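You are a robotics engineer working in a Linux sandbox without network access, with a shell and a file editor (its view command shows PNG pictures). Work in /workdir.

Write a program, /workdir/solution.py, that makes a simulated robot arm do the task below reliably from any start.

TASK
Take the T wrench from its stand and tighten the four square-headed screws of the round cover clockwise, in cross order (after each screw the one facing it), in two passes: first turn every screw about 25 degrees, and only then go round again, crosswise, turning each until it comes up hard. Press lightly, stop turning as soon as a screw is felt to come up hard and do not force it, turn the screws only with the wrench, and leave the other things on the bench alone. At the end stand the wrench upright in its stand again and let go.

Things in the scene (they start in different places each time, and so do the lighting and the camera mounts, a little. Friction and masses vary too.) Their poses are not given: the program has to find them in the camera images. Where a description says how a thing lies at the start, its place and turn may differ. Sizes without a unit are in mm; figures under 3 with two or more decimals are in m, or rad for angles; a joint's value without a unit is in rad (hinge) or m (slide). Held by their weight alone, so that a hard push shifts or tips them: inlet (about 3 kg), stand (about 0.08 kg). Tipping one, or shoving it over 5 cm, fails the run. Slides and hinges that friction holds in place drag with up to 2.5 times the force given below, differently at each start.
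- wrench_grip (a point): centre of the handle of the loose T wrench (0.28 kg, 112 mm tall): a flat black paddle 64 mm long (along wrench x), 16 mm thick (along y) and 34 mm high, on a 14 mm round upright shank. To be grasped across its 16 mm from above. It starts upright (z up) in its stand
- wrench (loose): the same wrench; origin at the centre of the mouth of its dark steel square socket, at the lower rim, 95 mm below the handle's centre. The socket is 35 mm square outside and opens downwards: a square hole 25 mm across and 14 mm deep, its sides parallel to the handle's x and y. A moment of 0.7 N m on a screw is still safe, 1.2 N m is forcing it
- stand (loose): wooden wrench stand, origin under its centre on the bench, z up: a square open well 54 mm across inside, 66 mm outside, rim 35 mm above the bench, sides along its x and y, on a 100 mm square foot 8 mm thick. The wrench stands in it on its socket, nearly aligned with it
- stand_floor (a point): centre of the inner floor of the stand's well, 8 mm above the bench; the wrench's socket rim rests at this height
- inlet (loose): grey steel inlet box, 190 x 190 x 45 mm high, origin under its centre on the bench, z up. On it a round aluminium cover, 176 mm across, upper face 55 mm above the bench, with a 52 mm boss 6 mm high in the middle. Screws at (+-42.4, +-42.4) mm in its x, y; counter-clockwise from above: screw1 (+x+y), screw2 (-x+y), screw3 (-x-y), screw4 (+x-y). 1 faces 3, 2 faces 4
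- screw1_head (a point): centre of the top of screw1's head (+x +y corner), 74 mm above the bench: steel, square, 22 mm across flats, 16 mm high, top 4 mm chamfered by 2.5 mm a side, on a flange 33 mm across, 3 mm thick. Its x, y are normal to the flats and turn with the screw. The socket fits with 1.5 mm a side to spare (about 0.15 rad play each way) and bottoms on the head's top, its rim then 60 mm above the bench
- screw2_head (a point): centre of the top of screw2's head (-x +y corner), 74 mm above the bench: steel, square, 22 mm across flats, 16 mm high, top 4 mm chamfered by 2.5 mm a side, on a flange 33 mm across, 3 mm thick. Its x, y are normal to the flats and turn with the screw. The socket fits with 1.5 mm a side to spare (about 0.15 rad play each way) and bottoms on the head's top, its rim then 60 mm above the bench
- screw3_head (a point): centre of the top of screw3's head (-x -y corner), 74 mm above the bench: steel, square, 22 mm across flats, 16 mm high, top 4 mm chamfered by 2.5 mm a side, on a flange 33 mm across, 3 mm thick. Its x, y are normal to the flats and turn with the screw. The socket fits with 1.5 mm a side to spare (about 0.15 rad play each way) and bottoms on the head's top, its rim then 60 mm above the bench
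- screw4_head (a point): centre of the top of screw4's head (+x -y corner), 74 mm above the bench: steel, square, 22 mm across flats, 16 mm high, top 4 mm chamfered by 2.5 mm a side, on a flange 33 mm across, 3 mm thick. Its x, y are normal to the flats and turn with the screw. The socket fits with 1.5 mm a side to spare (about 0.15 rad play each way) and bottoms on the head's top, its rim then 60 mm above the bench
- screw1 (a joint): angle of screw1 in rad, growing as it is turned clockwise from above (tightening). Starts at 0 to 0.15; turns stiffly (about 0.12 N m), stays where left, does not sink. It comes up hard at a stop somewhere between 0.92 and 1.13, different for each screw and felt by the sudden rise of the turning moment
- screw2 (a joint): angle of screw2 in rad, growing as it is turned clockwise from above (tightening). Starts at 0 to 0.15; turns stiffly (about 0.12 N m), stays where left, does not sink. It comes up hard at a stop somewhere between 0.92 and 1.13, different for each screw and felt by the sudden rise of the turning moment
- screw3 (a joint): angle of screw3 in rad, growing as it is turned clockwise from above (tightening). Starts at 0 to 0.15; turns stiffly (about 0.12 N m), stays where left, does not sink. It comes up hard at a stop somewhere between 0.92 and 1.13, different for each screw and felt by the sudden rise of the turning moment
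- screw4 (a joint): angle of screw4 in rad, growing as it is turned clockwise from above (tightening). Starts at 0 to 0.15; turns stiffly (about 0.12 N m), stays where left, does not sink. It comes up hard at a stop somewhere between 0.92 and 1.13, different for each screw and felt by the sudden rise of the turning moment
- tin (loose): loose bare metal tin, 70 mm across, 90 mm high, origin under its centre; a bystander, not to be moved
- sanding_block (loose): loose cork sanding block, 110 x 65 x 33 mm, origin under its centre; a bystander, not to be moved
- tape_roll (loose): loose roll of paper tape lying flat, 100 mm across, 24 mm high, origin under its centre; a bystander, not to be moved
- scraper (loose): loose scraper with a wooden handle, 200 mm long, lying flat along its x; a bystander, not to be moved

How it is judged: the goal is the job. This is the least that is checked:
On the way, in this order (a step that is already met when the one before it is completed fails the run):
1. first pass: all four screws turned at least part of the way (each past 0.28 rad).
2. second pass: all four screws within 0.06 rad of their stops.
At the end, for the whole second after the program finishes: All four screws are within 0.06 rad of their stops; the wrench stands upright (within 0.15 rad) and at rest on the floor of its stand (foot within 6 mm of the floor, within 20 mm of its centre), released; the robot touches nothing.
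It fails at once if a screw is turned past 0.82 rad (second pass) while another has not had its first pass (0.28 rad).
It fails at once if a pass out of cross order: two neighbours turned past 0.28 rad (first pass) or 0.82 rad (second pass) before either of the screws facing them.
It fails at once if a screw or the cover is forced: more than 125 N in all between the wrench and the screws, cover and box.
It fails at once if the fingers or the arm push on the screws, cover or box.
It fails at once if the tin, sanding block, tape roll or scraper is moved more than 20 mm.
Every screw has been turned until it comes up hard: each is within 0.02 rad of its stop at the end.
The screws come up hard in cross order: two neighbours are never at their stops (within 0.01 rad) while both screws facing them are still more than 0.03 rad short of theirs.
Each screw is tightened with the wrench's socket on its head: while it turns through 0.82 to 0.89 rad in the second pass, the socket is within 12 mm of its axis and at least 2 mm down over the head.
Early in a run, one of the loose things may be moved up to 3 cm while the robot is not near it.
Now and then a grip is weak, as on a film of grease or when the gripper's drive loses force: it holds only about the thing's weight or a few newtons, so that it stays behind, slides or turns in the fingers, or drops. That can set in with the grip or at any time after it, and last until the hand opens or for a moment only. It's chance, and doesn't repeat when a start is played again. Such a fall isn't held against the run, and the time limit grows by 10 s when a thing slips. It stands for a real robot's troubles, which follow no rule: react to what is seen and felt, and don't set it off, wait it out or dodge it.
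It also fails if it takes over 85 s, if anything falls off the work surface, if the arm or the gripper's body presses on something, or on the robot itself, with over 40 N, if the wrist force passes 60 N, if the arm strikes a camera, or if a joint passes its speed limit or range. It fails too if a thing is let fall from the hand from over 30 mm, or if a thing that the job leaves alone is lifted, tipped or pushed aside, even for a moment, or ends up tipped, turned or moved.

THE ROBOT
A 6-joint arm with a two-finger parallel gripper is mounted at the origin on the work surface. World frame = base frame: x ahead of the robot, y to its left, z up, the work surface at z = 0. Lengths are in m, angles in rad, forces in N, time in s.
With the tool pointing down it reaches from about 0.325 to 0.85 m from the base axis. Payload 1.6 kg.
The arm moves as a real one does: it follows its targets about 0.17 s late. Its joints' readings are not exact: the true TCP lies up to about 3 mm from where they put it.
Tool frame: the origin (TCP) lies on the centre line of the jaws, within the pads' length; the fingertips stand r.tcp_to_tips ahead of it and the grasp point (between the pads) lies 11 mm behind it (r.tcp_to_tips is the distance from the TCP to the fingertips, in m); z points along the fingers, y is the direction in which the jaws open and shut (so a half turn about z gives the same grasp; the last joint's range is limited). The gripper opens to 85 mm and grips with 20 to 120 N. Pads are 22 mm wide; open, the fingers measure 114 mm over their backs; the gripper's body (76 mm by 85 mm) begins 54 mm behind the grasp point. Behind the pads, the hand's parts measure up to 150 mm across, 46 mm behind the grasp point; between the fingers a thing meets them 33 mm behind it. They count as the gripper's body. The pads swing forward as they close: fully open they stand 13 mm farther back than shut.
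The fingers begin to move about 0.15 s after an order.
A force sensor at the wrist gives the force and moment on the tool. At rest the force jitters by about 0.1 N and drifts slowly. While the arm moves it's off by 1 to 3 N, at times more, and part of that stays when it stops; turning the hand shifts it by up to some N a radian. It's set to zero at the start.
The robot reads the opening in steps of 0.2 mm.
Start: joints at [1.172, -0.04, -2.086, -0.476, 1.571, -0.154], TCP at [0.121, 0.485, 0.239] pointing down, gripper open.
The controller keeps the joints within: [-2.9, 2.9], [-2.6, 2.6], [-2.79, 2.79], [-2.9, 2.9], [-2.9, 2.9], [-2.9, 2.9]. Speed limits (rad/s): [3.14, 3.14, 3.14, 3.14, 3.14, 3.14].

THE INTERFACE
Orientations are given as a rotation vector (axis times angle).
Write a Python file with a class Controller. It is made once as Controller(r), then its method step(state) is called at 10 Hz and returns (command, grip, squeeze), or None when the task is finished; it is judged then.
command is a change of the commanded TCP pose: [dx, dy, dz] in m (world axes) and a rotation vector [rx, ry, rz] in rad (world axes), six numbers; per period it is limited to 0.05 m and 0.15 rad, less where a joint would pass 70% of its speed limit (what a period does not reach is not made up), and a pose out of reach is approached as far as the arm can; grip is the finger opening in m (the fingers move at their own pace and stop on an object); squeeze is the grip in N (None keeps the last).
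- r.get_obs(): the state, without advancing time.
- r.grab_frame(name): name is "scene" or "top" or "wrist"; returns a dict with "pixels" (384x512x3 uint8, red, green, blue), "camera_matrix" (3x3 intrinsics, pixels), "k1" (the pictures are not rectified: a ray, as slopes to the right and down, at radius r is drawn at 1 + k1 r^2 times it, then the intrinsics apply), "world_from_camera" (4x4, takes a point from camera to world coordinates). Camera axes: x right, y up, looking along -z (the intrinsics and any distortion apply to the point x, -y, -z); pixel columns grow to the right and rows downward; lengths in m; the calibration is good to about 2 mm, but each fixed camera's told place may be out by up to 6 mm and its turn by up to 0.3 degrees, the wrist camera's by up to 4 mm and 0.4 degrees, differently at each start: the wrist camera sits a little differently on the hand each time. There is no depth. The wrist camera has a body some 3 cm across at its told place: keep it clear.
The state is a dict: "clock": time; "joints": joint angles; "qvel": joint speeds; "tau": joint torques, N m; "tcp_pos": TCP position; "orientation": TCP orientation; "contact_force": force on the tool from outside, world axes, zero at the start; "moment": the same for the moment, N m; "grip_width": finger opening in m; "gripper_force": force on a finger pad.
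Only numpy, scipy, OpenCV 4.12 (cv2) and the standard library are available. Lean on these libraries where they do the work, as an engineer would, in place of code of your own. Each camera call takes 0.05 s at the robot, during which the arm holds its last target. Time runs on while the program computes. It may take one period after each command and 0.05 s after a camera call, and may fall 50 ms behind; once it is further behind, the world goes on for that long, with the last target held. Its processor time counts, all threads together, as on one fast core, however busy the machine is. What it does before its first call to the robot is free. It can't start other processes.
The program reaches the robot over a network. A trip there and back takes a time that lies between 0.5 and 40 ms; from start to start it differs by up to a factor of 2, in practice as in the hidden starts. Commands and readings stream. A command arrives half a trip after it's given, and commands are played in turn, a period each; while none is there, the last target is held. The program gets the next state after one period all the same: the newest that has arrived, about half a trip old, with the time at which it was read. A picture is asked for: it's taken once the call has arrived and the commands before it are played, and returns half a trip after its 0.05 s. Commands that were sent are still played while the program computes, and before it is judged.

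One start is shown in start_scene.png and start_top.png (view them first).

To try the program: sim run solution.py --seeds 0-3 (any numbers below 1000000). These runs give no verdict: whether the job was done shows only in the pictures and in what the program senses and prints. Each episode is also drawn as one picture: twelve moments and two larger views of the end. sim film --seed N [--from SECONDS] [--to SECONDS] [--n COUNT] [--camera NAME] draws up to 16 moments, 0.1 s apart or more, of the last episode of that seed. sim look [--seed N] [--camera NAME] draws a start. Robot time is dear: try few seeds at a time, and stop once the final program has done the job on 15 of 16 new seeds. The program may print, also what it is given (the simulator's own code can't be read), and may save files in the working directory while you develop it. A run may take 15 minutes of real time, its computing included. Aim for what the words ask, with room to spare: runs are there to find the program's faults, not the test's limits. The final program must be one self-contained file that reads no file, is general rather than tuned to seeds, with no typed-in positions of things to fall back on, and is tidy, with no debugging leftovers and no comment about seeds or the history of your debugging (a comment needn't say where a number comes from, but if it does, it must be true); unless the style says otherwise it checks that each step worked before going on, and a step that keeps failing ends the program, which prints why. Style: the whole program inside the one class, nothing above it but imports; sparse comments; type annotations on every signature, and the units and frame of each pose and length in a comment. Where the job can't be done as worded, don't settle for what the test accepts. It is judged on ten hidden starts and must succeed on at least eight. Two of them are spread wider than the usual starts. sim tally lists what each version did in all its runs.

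View /workdir/start_scene.png

View /workdir/start_top.png

```bash
cd /workdir; ls -la; sim --help; sim run --help; sim look --help; sim film --help; nproc; python3 -V; python3 -c "import matplotlib"
```

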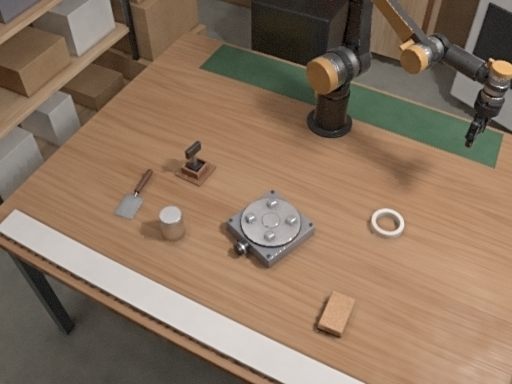

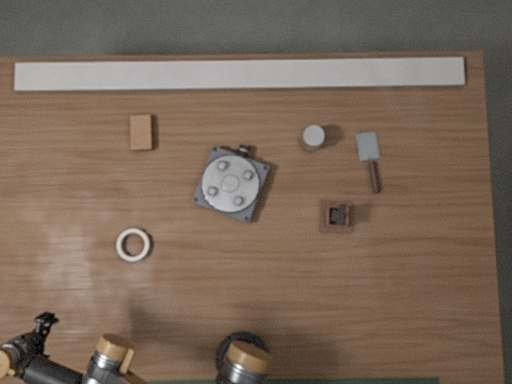

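```text
total 548
drwxr-xr-x  3 agent agent   4096 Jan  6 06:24 .
drwxr-xr-x 23 root  root    4096 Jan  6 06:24 ..
drwxr-xr-x  2 agent agent   4096 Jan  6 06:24 pics
-rw-r--r--  1 agent agent 266944 Jan  1  1970 start_scene.png
-rw-r--r--  1 agent agent 275491 Jan  1  1970 start_top.png
usage: sim [-h] {run,look,film,tally} ...

positional arguments:
  {run,look,film,tally}

options:
  -h, --help            show this help message and exit
usage: sim run [-h] [--seeds SEEDS] [--film] program

positional arguments:
  program

options:
  -h, --help     show this help message and exit
  --seeds SEEDS
  --film
usage: sim look [-h] [--seed SEED] [--camera CAMERA]

options:
  -h, --help       show this help message and exit
  --seed SEED
  --camera CAMERA
usage: sim film [-h] [--seed SEED] [--from START] [--to STOP] [--n N]
                [--camera CAMERA]

options:
  -h, --help       show this help message and exit
  --seed SEED
  --from START
  --to STOP
  --n N
  --camera CAMERA
4
Python 3.13.15
Traceback (most recent call last):
  File "<string>", line 1, in <module>
    import matplotlib
ModuleNotFoundError: No module named 'matplotlib'
```

```bash
cd /workdir; for s in 1 2 3 4 5 6 7 8 9; do sim look --seed $s --camera top; done; sim look --seed 1 --camera wrist; ls pics; sim tally; python3 -c "import cv2,scipy,numpy;print(cv2.__version__,scipy.__version__,numpy.__version__)"
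```

```text
picture: /workdir/pics/look_1.png
picture: /workdir/pics/look_2.png
picture: /workdir/pics/look_3.png
picture: /workdir/pics/look_4.png
picture: /workdir/pics/look_5.png
picture: /workdir/pics/look_6.png
picture: /workdir/pics/look_7.png
picture: /workdir/pics/look_8.png
picture: /workdir/pics/look_9.png
picture: /workdir/pics/look_10.png
look_1.png
look_10.png
look_2.png
look_3.png
look_4.png
look_5.png
look_6.png
look_7.png
look_8.png
look_9.png
no runs yet
4.12.0 1.16.1 2.3.5
```

```bash
cd /workdir; python3 -c "
import cv2,numpy as np
ims=[cv2.imread(f'pics/look_{i}.png') for i in range(1,11)]
print([i.shape for i in ims])
cv2.imwrite('m.png',np.vstack([np.hstack(ims[i*3:i*3+3]) for i in range(3)]))"
```

View /workdir/m.png

View /workdir/pics/look_10.png

```text
[(384, 512, 3), (384, 512, 3), (384, 512, 3), (384, 512, 3), (384, 512, 3), (384, 512, 3), (384, 512, 3), (384, 512, 3), (384, 512, 3), (384, 512, 3)]
```

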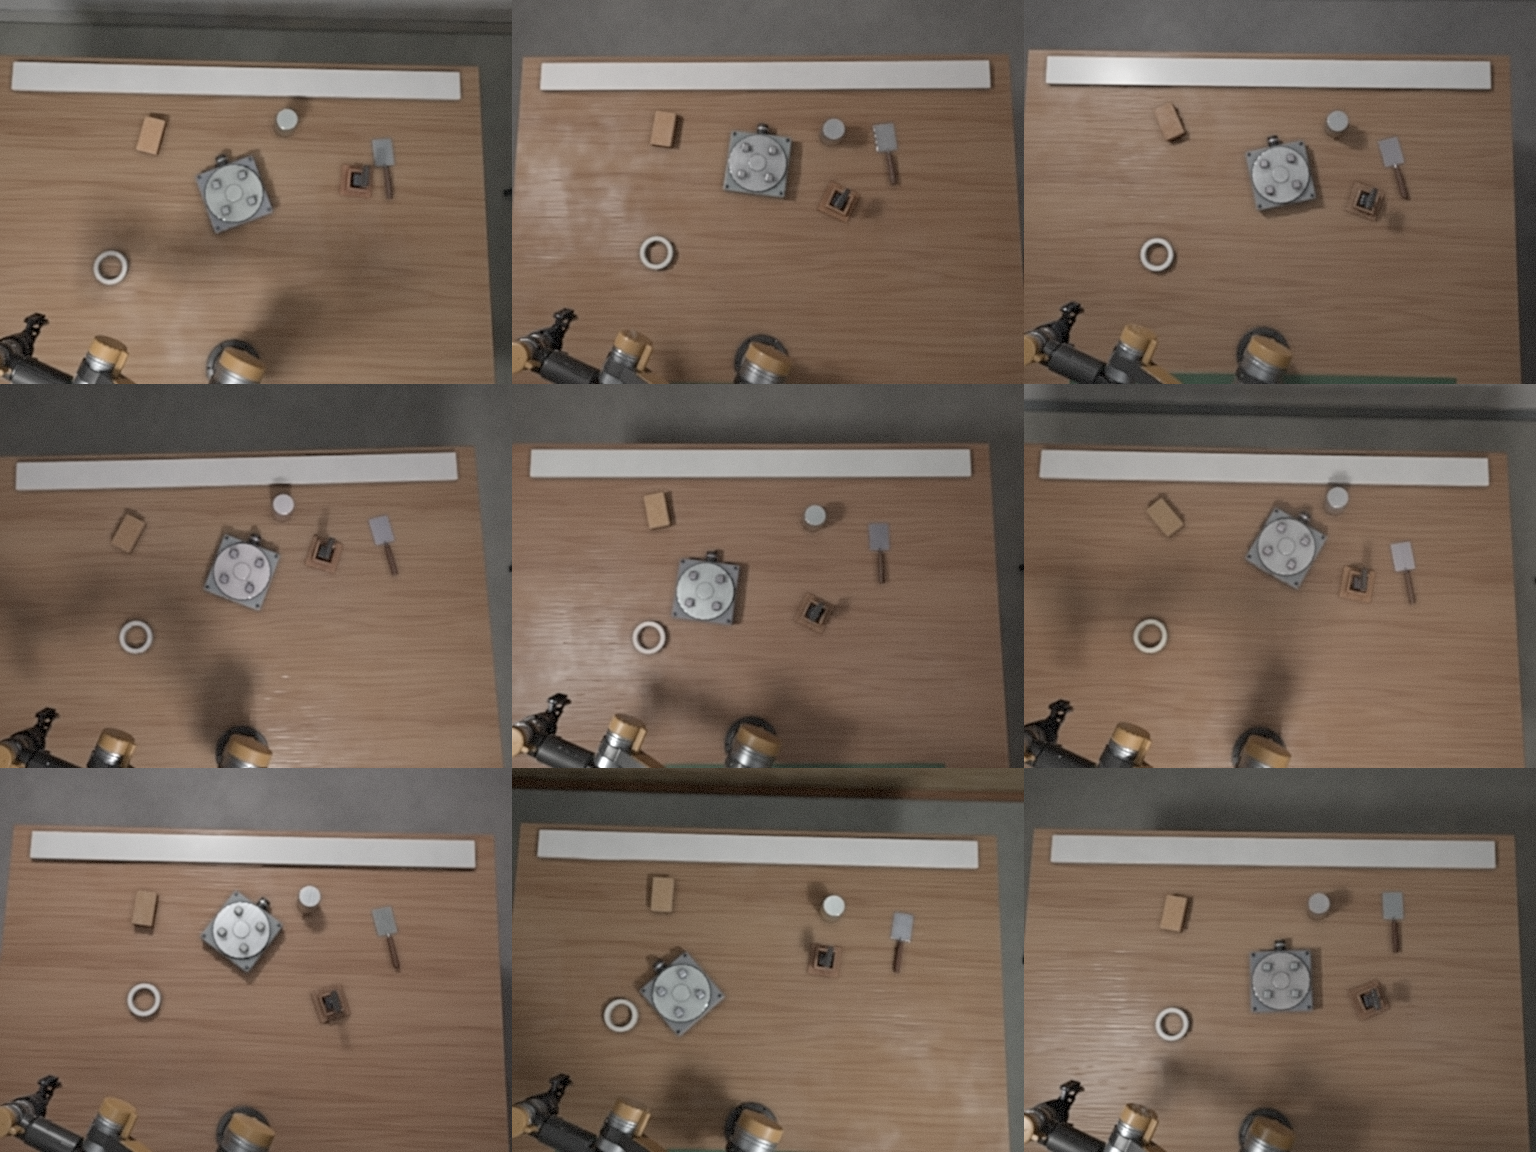

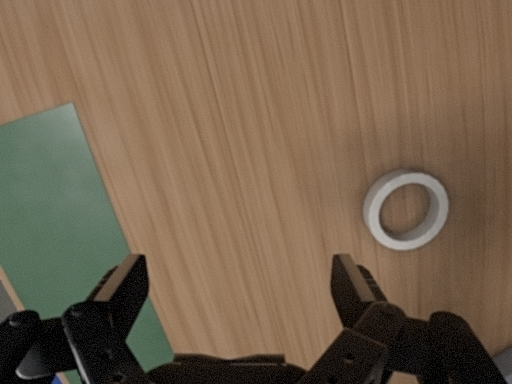

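```bash
cd /workdir; mkdir -p data; cat > probe0.py <<'E'
import numpy as np, pickle, time
class Controller:
    def __init__(s,r):
        s.r=r; print([a for a in dir(r) if not a.startswith('_')], r.tcp_to_tips)
    def step(s,st):
        np.set_printoptions(precision=4,suppress=True)
        print(st)
        d={n:s.r.grab_frame(n) for n in('top','scene','wrist')}
        for n,f in d.items(): print(n,{k:v for k,v in f.items() if k!='pixels'})
        pickle.dump((st,d),open('data/p0.pkl','wb'))
        print(s.r.get_obs()['clock'])
        return None
E
sim run probe0.py --seeds 1; ls data pics
```

```text
seed 1: ran (1.46 s)
  peaks (forces smoothed over 0.04 s; joint_speed as a share of its limit): {'wrist_N': 0.01, 'joint_speed': 0.0}
  printed:
    ['Unreachable', 'get_obs', 'grab_frame', 'tcp_to_tips'] 0.008
    {'clock': 0.0, 'joints': array([ 1.1724, -0.0398, -2.0864, -0.4734,  1.5704, -0.1538]), 'qvel': array([-0.0007,  0.0005, -0.0027, -0.0002,  0.0034,  0.003 ]), 'tau': array([  0.0135, -19.9283,  19.6759,  -4.3008,   0.0108,   0.0122]), 'tcp_pos': array([0.121 , 0.4846, 0.2388]), 'orientation': array([ 2.4747,  1.9329, -0.003 ]), 'contact_force': array([0., 0., 0.]), 'moment': array([0.0084, 0.0056, 0.0032]), 'gripper_force': 0.0, 'grip_width': 0.085352}
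    top {'camera_matrix': array([[465.1583,   0.    , 254.1621],
           [  0.    , 465.1583, 190.6754],
           [  0.    ,   0.    ,   1.    ]]), 'k1': 0.016831835610202496, 'world_from_camera': array([[ 0.0142,  0.9914, -0.1304,  0.3438],
           [-0.9997,  0.0168,  0.0187, -0.021 ],
           [ 0.0207,  0.1301,  0.9913,  1.4697],
           [ 0.    ,  0.    ,  0.    ,  1.    ]])}
    scene {'camera_matrix': array([[515.0264,   0.    , 251.5778],
           [  0.    , 515.0264, 195.218 ],
           [  0.    ,   0.    ,   1.    ]]), 'k1': -0.15101551129048893, 'world_from_camera': array([[-0.4751, -0.7051,  0.5265,  1.3376],
           [ 0.8798, -0.3721,  0.2957,  0.4019],
           [-0.0126,  0.6037,  0.7971,  1.2748],
           [ 0.    ,  0.    ,  0.    ,  1.    ]])}
    wrist {'camera_matrix': array([[319.0727,   0.    , 254.0612],
           [  0.    , 319.0727, 191.2097],
           [  0.    ,   0.    ,   1.    ]]), 'k1': -0.09060857109876175, 'world_from_camera': array([[ 0.9704,  0.2293,  0.076 ,  0.1455],
           [-0.2416,  0.9223,  0.3017,  0.5613],
           [-0.0009, -0.3111,  0.9504,  0.3703],
           [ 0.    ,  0.    ,  0.    ,  1.    ]])}
    0.1583
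1 run
data:
p0.pkl

pics:
look_1.png
look_10.png
look_2.png
look_3.png
look_4.png
look_5.png
look_6.png
look_7.png
look_8.png
look_9.png
```

```bash
cd /workdir; cat > probe1.py <<'E'
import numpy as np, pickle, cv2, glob
from scipy.spatial.transform import Rotation as Ro
def proj(f,P):
    T=f['world_from_camera'];K=f['camera_matrix']
    c=(P-T[:3,3])@T[:3,:3]
    u=np.stack([c[...,0],-c[...,1]],-1)/-c[...,2:]
    u=u*(1+f['k1']*(u**2).sum(-1,keepdims=True))
    return u*[K[0,0],K[1,1]]+K[:2,2]
def ortho(f,z,xs,ys):
    X,Y=np.meshgrid(xs,ys,indexing='ij')
    uv=proj(f,np.stack([X,Y,np.full_like(X,z)],-1)).astype(np.float32)
    return cv2.remap(f['pixels'],uv[...,0],uv[...,1],cv2.INTER_LINEAR)
def down(y): return Ro.from_euler('z',y)*Ro.from_euler('x',np.pi)
def rough(f):
    xs=np.arange(.2,.85,.003);ys=np.arange(-.55,.55,.003)
    im=ortho(f,.05,xs,ys).astype(np.float32)
    sat=(im[...,0]-im[...,2])/(im.sum(-1)+10)
    g=(sat<.06).astype(np.float32)
    a=np.arange(-60,61)*.003; r=np.hypot(*np.meshgrid(a,a))
    k=(r<.09)/(r<.09).sum()-((r>.135)&(r<.17))/((r>.135)&(r<.17)).sum()
    s=cv2.filter2D(g,-1,k); i,j=np.unravel_index(s.argmax(),s.shape); inl=np.array([xs[i],ys[j]])
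    v=np.log(im[...,0]+5); s=cv2.GaussianBlur(v,(0,0),14)-cv2.GaussianBlur(v,(0,0),4)
    X,Y=np.meshgrid(xs,ys,indexing='ij'); s[np.hypot(X-inl[0],Y-inl[1])<.16]=0; s[:,ys>0.3]=0
    i,j=np.unravel_index(s.argmax(),s.shape)
    return inl,np.array([xs[i],ys[j]])
class Controller:
    def __init__(s,r): s.r=r; s.g=s.run(); s.out=[]; s.log=[]
    def step(s,st):
        s.st=st; s.log.append(st); return next(s.g,None)
    def move(s,p,yaw):
        p=np.array(p); p0=s.p.copy(); y0=s.y
        n=int(max(np.linalg.norm(p-p0)/.03,abs(yaw-y0)/.09,3))+1
        for i in range(1,n+1):
            t=i/n; t=t*t*(3-2*t); q=p0+(p-p0)*t; y=y0+(yaw-y0)*t
            yield np.r_[q-s.p,0,0,y-s.y],.085,None
            s.p=q; s.y=y
        for i in range(4): yield np.zeros(6),.085,None
    def snap(s,tag):
        f=s.r.grab_frame('wrist'); o=s.r.get_obs(); s.out.append((tag,f,o))
        print(tag,o['clock'],np.round(o['tcp_pos']-s.p,4),np.round((Ro.from_rotvec(o['orientation'])*down(s.y).inv()).as_rotvec(),4),o['contact_force'].round(2),o['moment'].round(3))
    def run(s):
        s.p=s.st['tcp_pos'].copy(); R=Ro.from_rotvec(s.st['orientation']).as_matrix(); s.y=np.arctan2(R[1,0],R[0,0])
        f=s.r.grab_frame('top'); s.out.append(('top',f,s.st)); s.out.append(('scene',s.r.grab_frame('scene'),s.st))
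        a,b=rough(f); print(a,b)
        for y in (1.0,0,-1.0):
            yield from s.move([*a,.17],y); s.snap('inlet')
        for y,z in ((-1,.2),(0,.2),(0,.15),(0.8,.15)):
            yield from s.move([*b,z],y); s.snap('stand')
        pickle.dump((s.out,s.log),open('data/p1_%d.pkl'%len(glob.glob('data/p1_*')),'wb'))
E
sim run probe1.py --seeds 1-3
python3 -c "
import cv2,numpy as np,pickle
rows=[]
for k in range(3):
    o,l=pickle.load(open(f'data/p1_{k}.pkl','rb'))
    ims=[f['pixels'][...,::-1] for t,f,s in o]
    cv2.imwrite(f'm{k}.png',np.vstack([np.hstack(ims[i*3:i*3+3]) for i in range(3)]))"
```

View /workdir/m0.png

View /workdir/m1.png

```text
seed 1: ran (12.87 s)
  peaks (forces smoothed over 0.04 s; joint_speed as a share of its limit): {'wrist_N': 1.57, 'joint_speed': 0.4}
  printed:
    [0.518 0.011] [ 0.566 -0.358]
    inlet 2.6583 [-0.      0.0006  0.0006] [-0.0005  0.0001  0.0003] [-0.58  0.04 -0.14] [-0.011  0.005  0.013]
    inlet 4.3083 [0.0001 0.0005 0.0005] [-0.0001  0.0001 -0.    ] [-1.99  0.26 -0.23] [ 0.009  0.013 -0.007]
    inlet 5.9667 [0.0002 0.0005 0.0005] [ 0.     -0.0001  0.0002] [-2.98  1.81  0.11] [ 0.012  0.005 -0.048]
    stand 7.7167 [0.0001 0.0005 0.0006] [-0.0007  0.0003 -0.    ] [-2.38  1.79  0.27] [ 0.002  0.019 -0.036]
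    stand 9.3667 [0.0002 0.0006 0.0005] [-0.0001 -0.     -0.0002] [-1.78  0.22  0.24] [ 0.004  0.003 -0.009]
    stand 10.2167 [0.0003 0.0003 0.001 ] [-0.0004 -0.0004 -0.0001] [-1.4   0.05 -0.09] [-0.01  -0.002 -0.018]
    stand 11.575 [0.0002 0.0005 0.0006] [ 0.     -0.0001 -0.0008] [-0.32 -0.33  0.03] [ 0.001 -0.009 -0.002]
seed 2: ran (12.77 s)
  peaks (forces smoothed over 0.04 s; joint_speed as a share of its limit): {'wrist_N': 1.17, 'joint_speed': 0.4}
  printed:
    [0.602 0.011] [ 0.488 -0.244]
    inlet 2.8583 [0.     0.0005 0.0007] [-0.0006 -0.0002  0.0002] [-0.09 -0.31 -0.03] [-0.009  0.004 -0.001]
    inlet 4.5083 [0.0002 0.0005 0.0005] [-0.0001 -0.     -0.0001] [-0.22 -0.12  0.3 ] [-0.008 -0.003 -0.003]
    inlet 6.1667 [0.0002 0.0005 0.0005] [-0.      0.      0.0002] [-1.12  0.13  0.02] [ 0.001 -0.011 -0.011]
    stand 7.6167 [0.0001 0.0008 0.0001] [-0.0001  0.0009  0.0003] [-1.13 -0.29 -0.05] [-0.001 -0.017 -0.009]
    stand 9.2667 [0.0002 0.0005 0.0005] [-0.0001  0.     -0.0003] [-0.68 -0.6  -0.05] [ 0.002  0.004 -0.007]
    stand 10.125 [0.0003 0.     0.0012] [-0.0009 -0.0005 -0.0005] [-0.46 -0.73 -0.04] [ 0.005 -0.007  0.001]
    stand 11.475 [0.     0.0002 0.0005] [-0.0003  0.0003 -0.0013] [-0.52 -0.83  0.32] [ 0.002 -0.016 -0.008]
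seed 3: ran (13.08 s)
  peaks (forces smoothed over 0.04 s; joint_speed as a share of its limit): {'wrist_N': 1.42, 'joint_speed': 0.4}
  printed:
    [ 0.554 -0.049] [0.668 0.275]
    inlet 2.9583 [0.0001 0.0006 0.0007] [-0.0006 -0.0003  0.0002] [ 0.21 -0.64 -0.19] [-0.013 -0.005 -0.008]
    inlet 4.6167 [0.0002 0.0005 0.0006] [-0.0001 -0.0001 -0.    ] [-0.41 -0.94 -0.14] [-0.007  0.01  -0.011]
    inlet 6.2667 [0.0002 0.0005 0.0005] [0.0001 0.0001 0.0002] [-0.38 -0.61 -0.23] [-0.004  0.001 -0.004]
    stand 7.925 [0.     0.0006 0.0005] [ 0.001   0.0003 -0.0001] [-0.41 -1.26 -0.42] [-0.011  0.01  -0.003]
    stand 9.575 [0.0002 0.0004 0.0005] [ 0.0001  0.     -0.0003] [-0.11 -0.73 -0.39] [-0.013  0.004 -0.013]
    stand 10.4333 [0.0004 0.0005 0.001 ] [ 0.0002 -0.0005 -0.    ] [-0.44 -0.68 -0.69] [-0.009  0.02  -0.009]
    stand 11.7833 [0.0002 0.0005 0.0006] [-0.     -0.0001 -0.0008] [-0.37 -0.55 -0.51] [-0.013  0.007  0.001]
seed 1 drawn, picture: /workdir/pics/film_4_1.png
seed 2 drawn, picture: /workdir/pics/film_4_2.png
seed 3 drawn, picture: /workdir/pics/film_4_3.png
3 run
```

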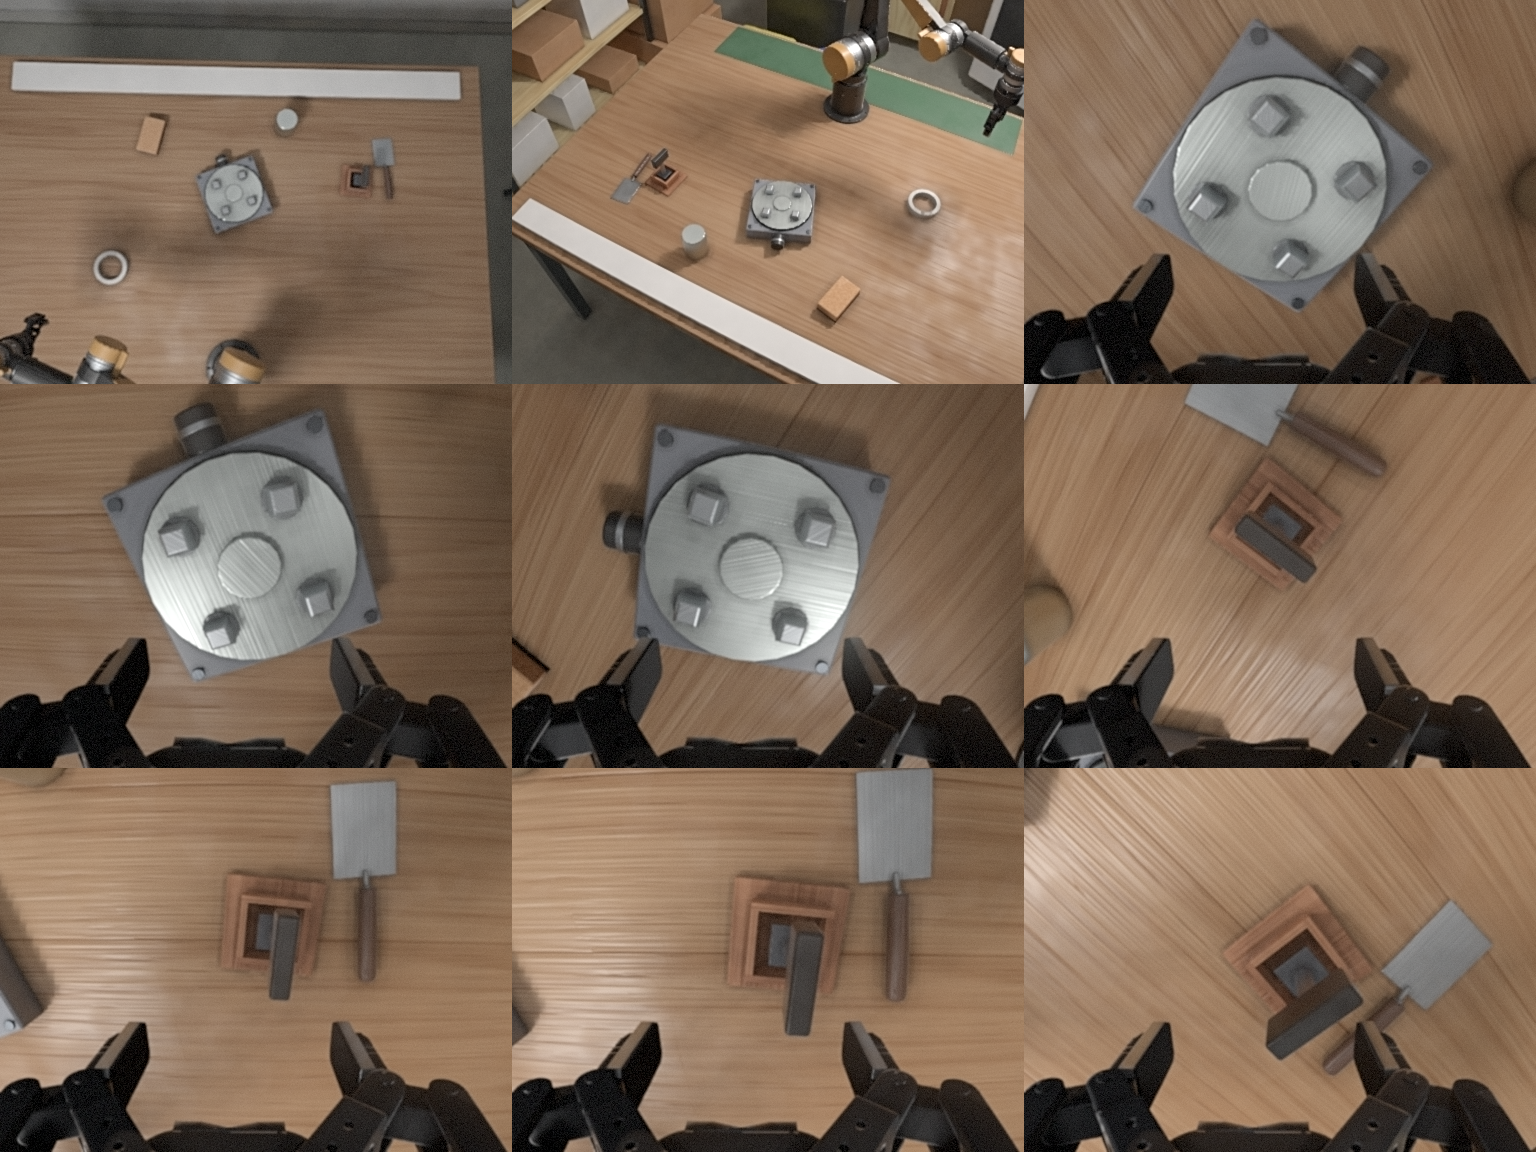

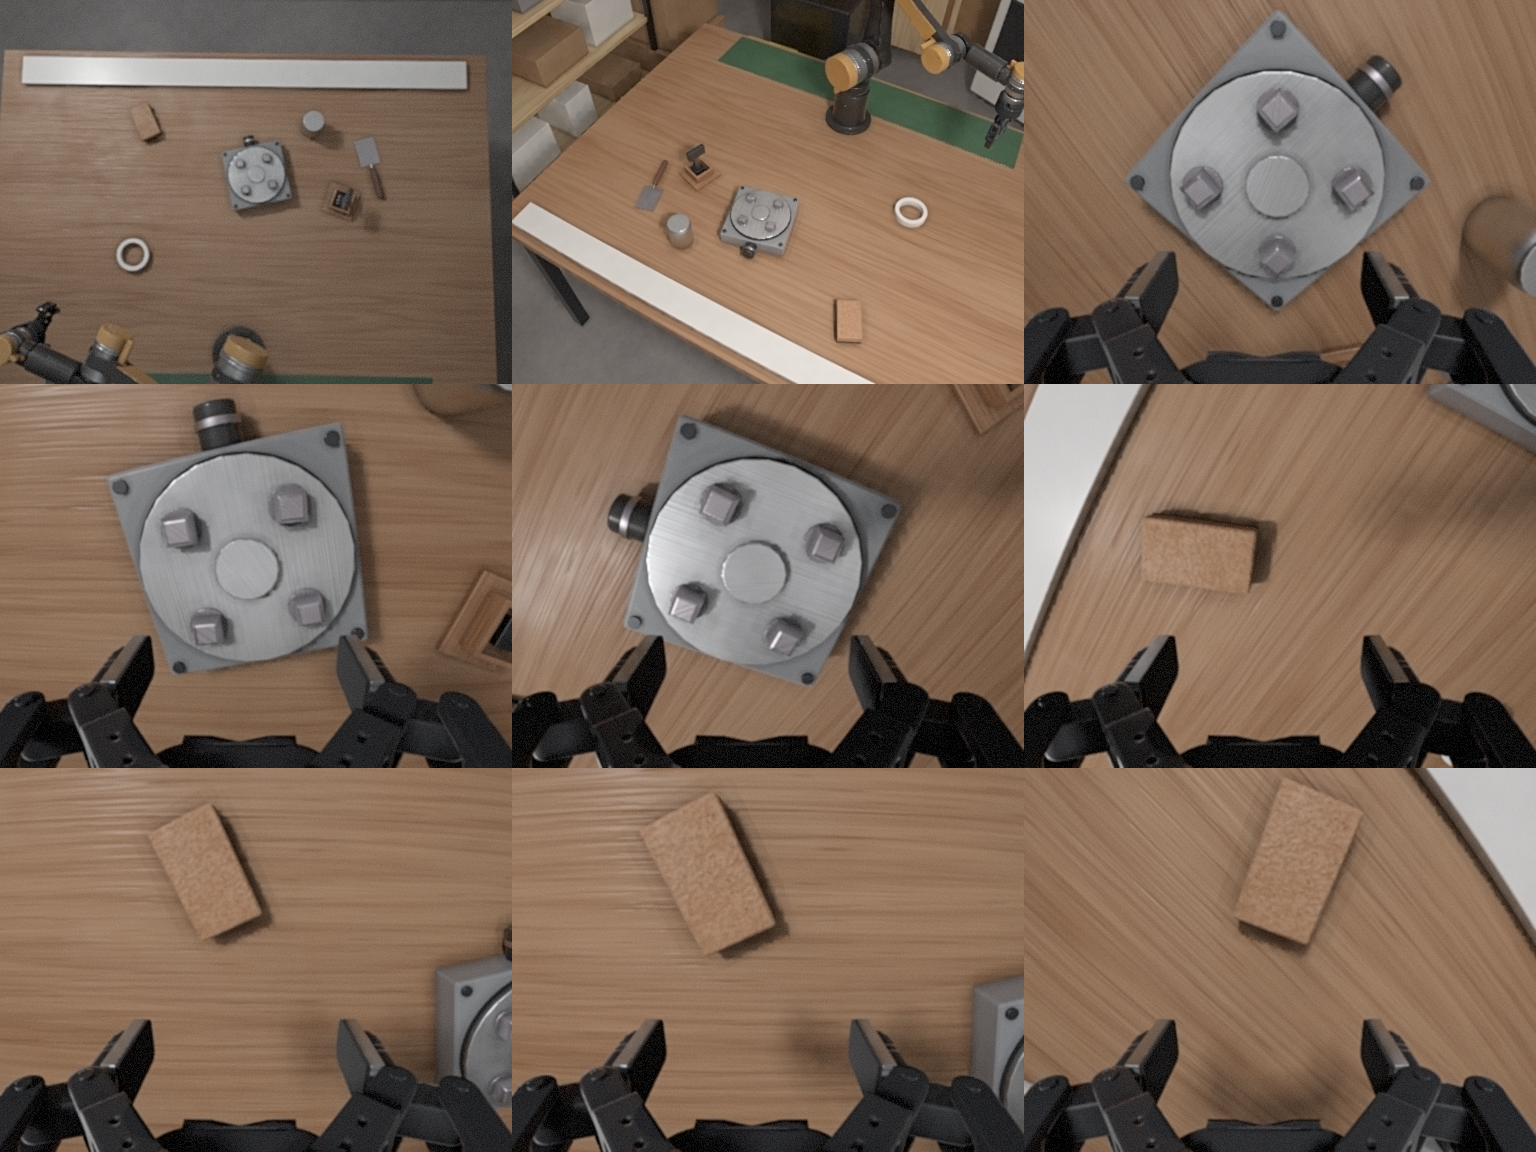

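```bash
cd /workdir; cat > v1.py <<'E'
import cv2,numpy as np,pickle
from probe1 import *
rows=[]
for k in range(3):
    o,l=pickle.load(open(f'data/p1_{k}.pkl','rb'))
    a,b=rough(o[0][1]); print(o[2][1]['camera_matrix'][0,0],o[2][1]['k1'])
    g=np.arange(.1,-.1,-.0004)
    rows.append(np.hstack([ortho(f,.074,a[0]+g,a[1]+g)[...,::-1] for t,f,s in o[2:5]]))
    for t,f,s in o[2:5]:
        T=np.eye(4);T[:3,:3]=Ro.from_rotvec(s['orientation']).as_matrix();T[:3,3]=s['tcp_pos']
        X=np.linalg.inv(T)@f['world_from_camera']; print(X[:3,3].round(4),Ro.from_matrix(X[:3,:3]).as_rotvec().round(4))
cv2.imwrite('m.png',np.vstack(rows))
E
python3 v1.py
```

View /workdir/m.png

```text
319.07265732712466 -0.09060857109876175
[ 0.08    0.0051 -0.1317] [2.053  2.0515 0.3258]
[ 0.08    0.0051 -0.1317] [2.0535 2.0511 0.3257]
[ 0.08    0.0052 -0.1317] [2.0535 2.051  0.3257]
319.07265732712466 -0.09060857109876175
[ 0.08    0.0052 -0.1317] [2.053  2.0515 0.3257]
[ 0.08    0.0052 -0.1317] [2.0534 2.0512 0.3258]
[ 0.08    0.0052 -0.1317] [2.0535 2.0511 0.3257]
319.07265732712466 -0.09060857109876175
[ 0.08    0.0051 -0.1317] [2.053  2.0515 0.3257]
[ 0.08    0.0052 -0.1317] [2.0534 2.0512 0.3257]
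[ 0.08    0.0052 -0.1317] [2.0535 2.0511 0.3257]
```

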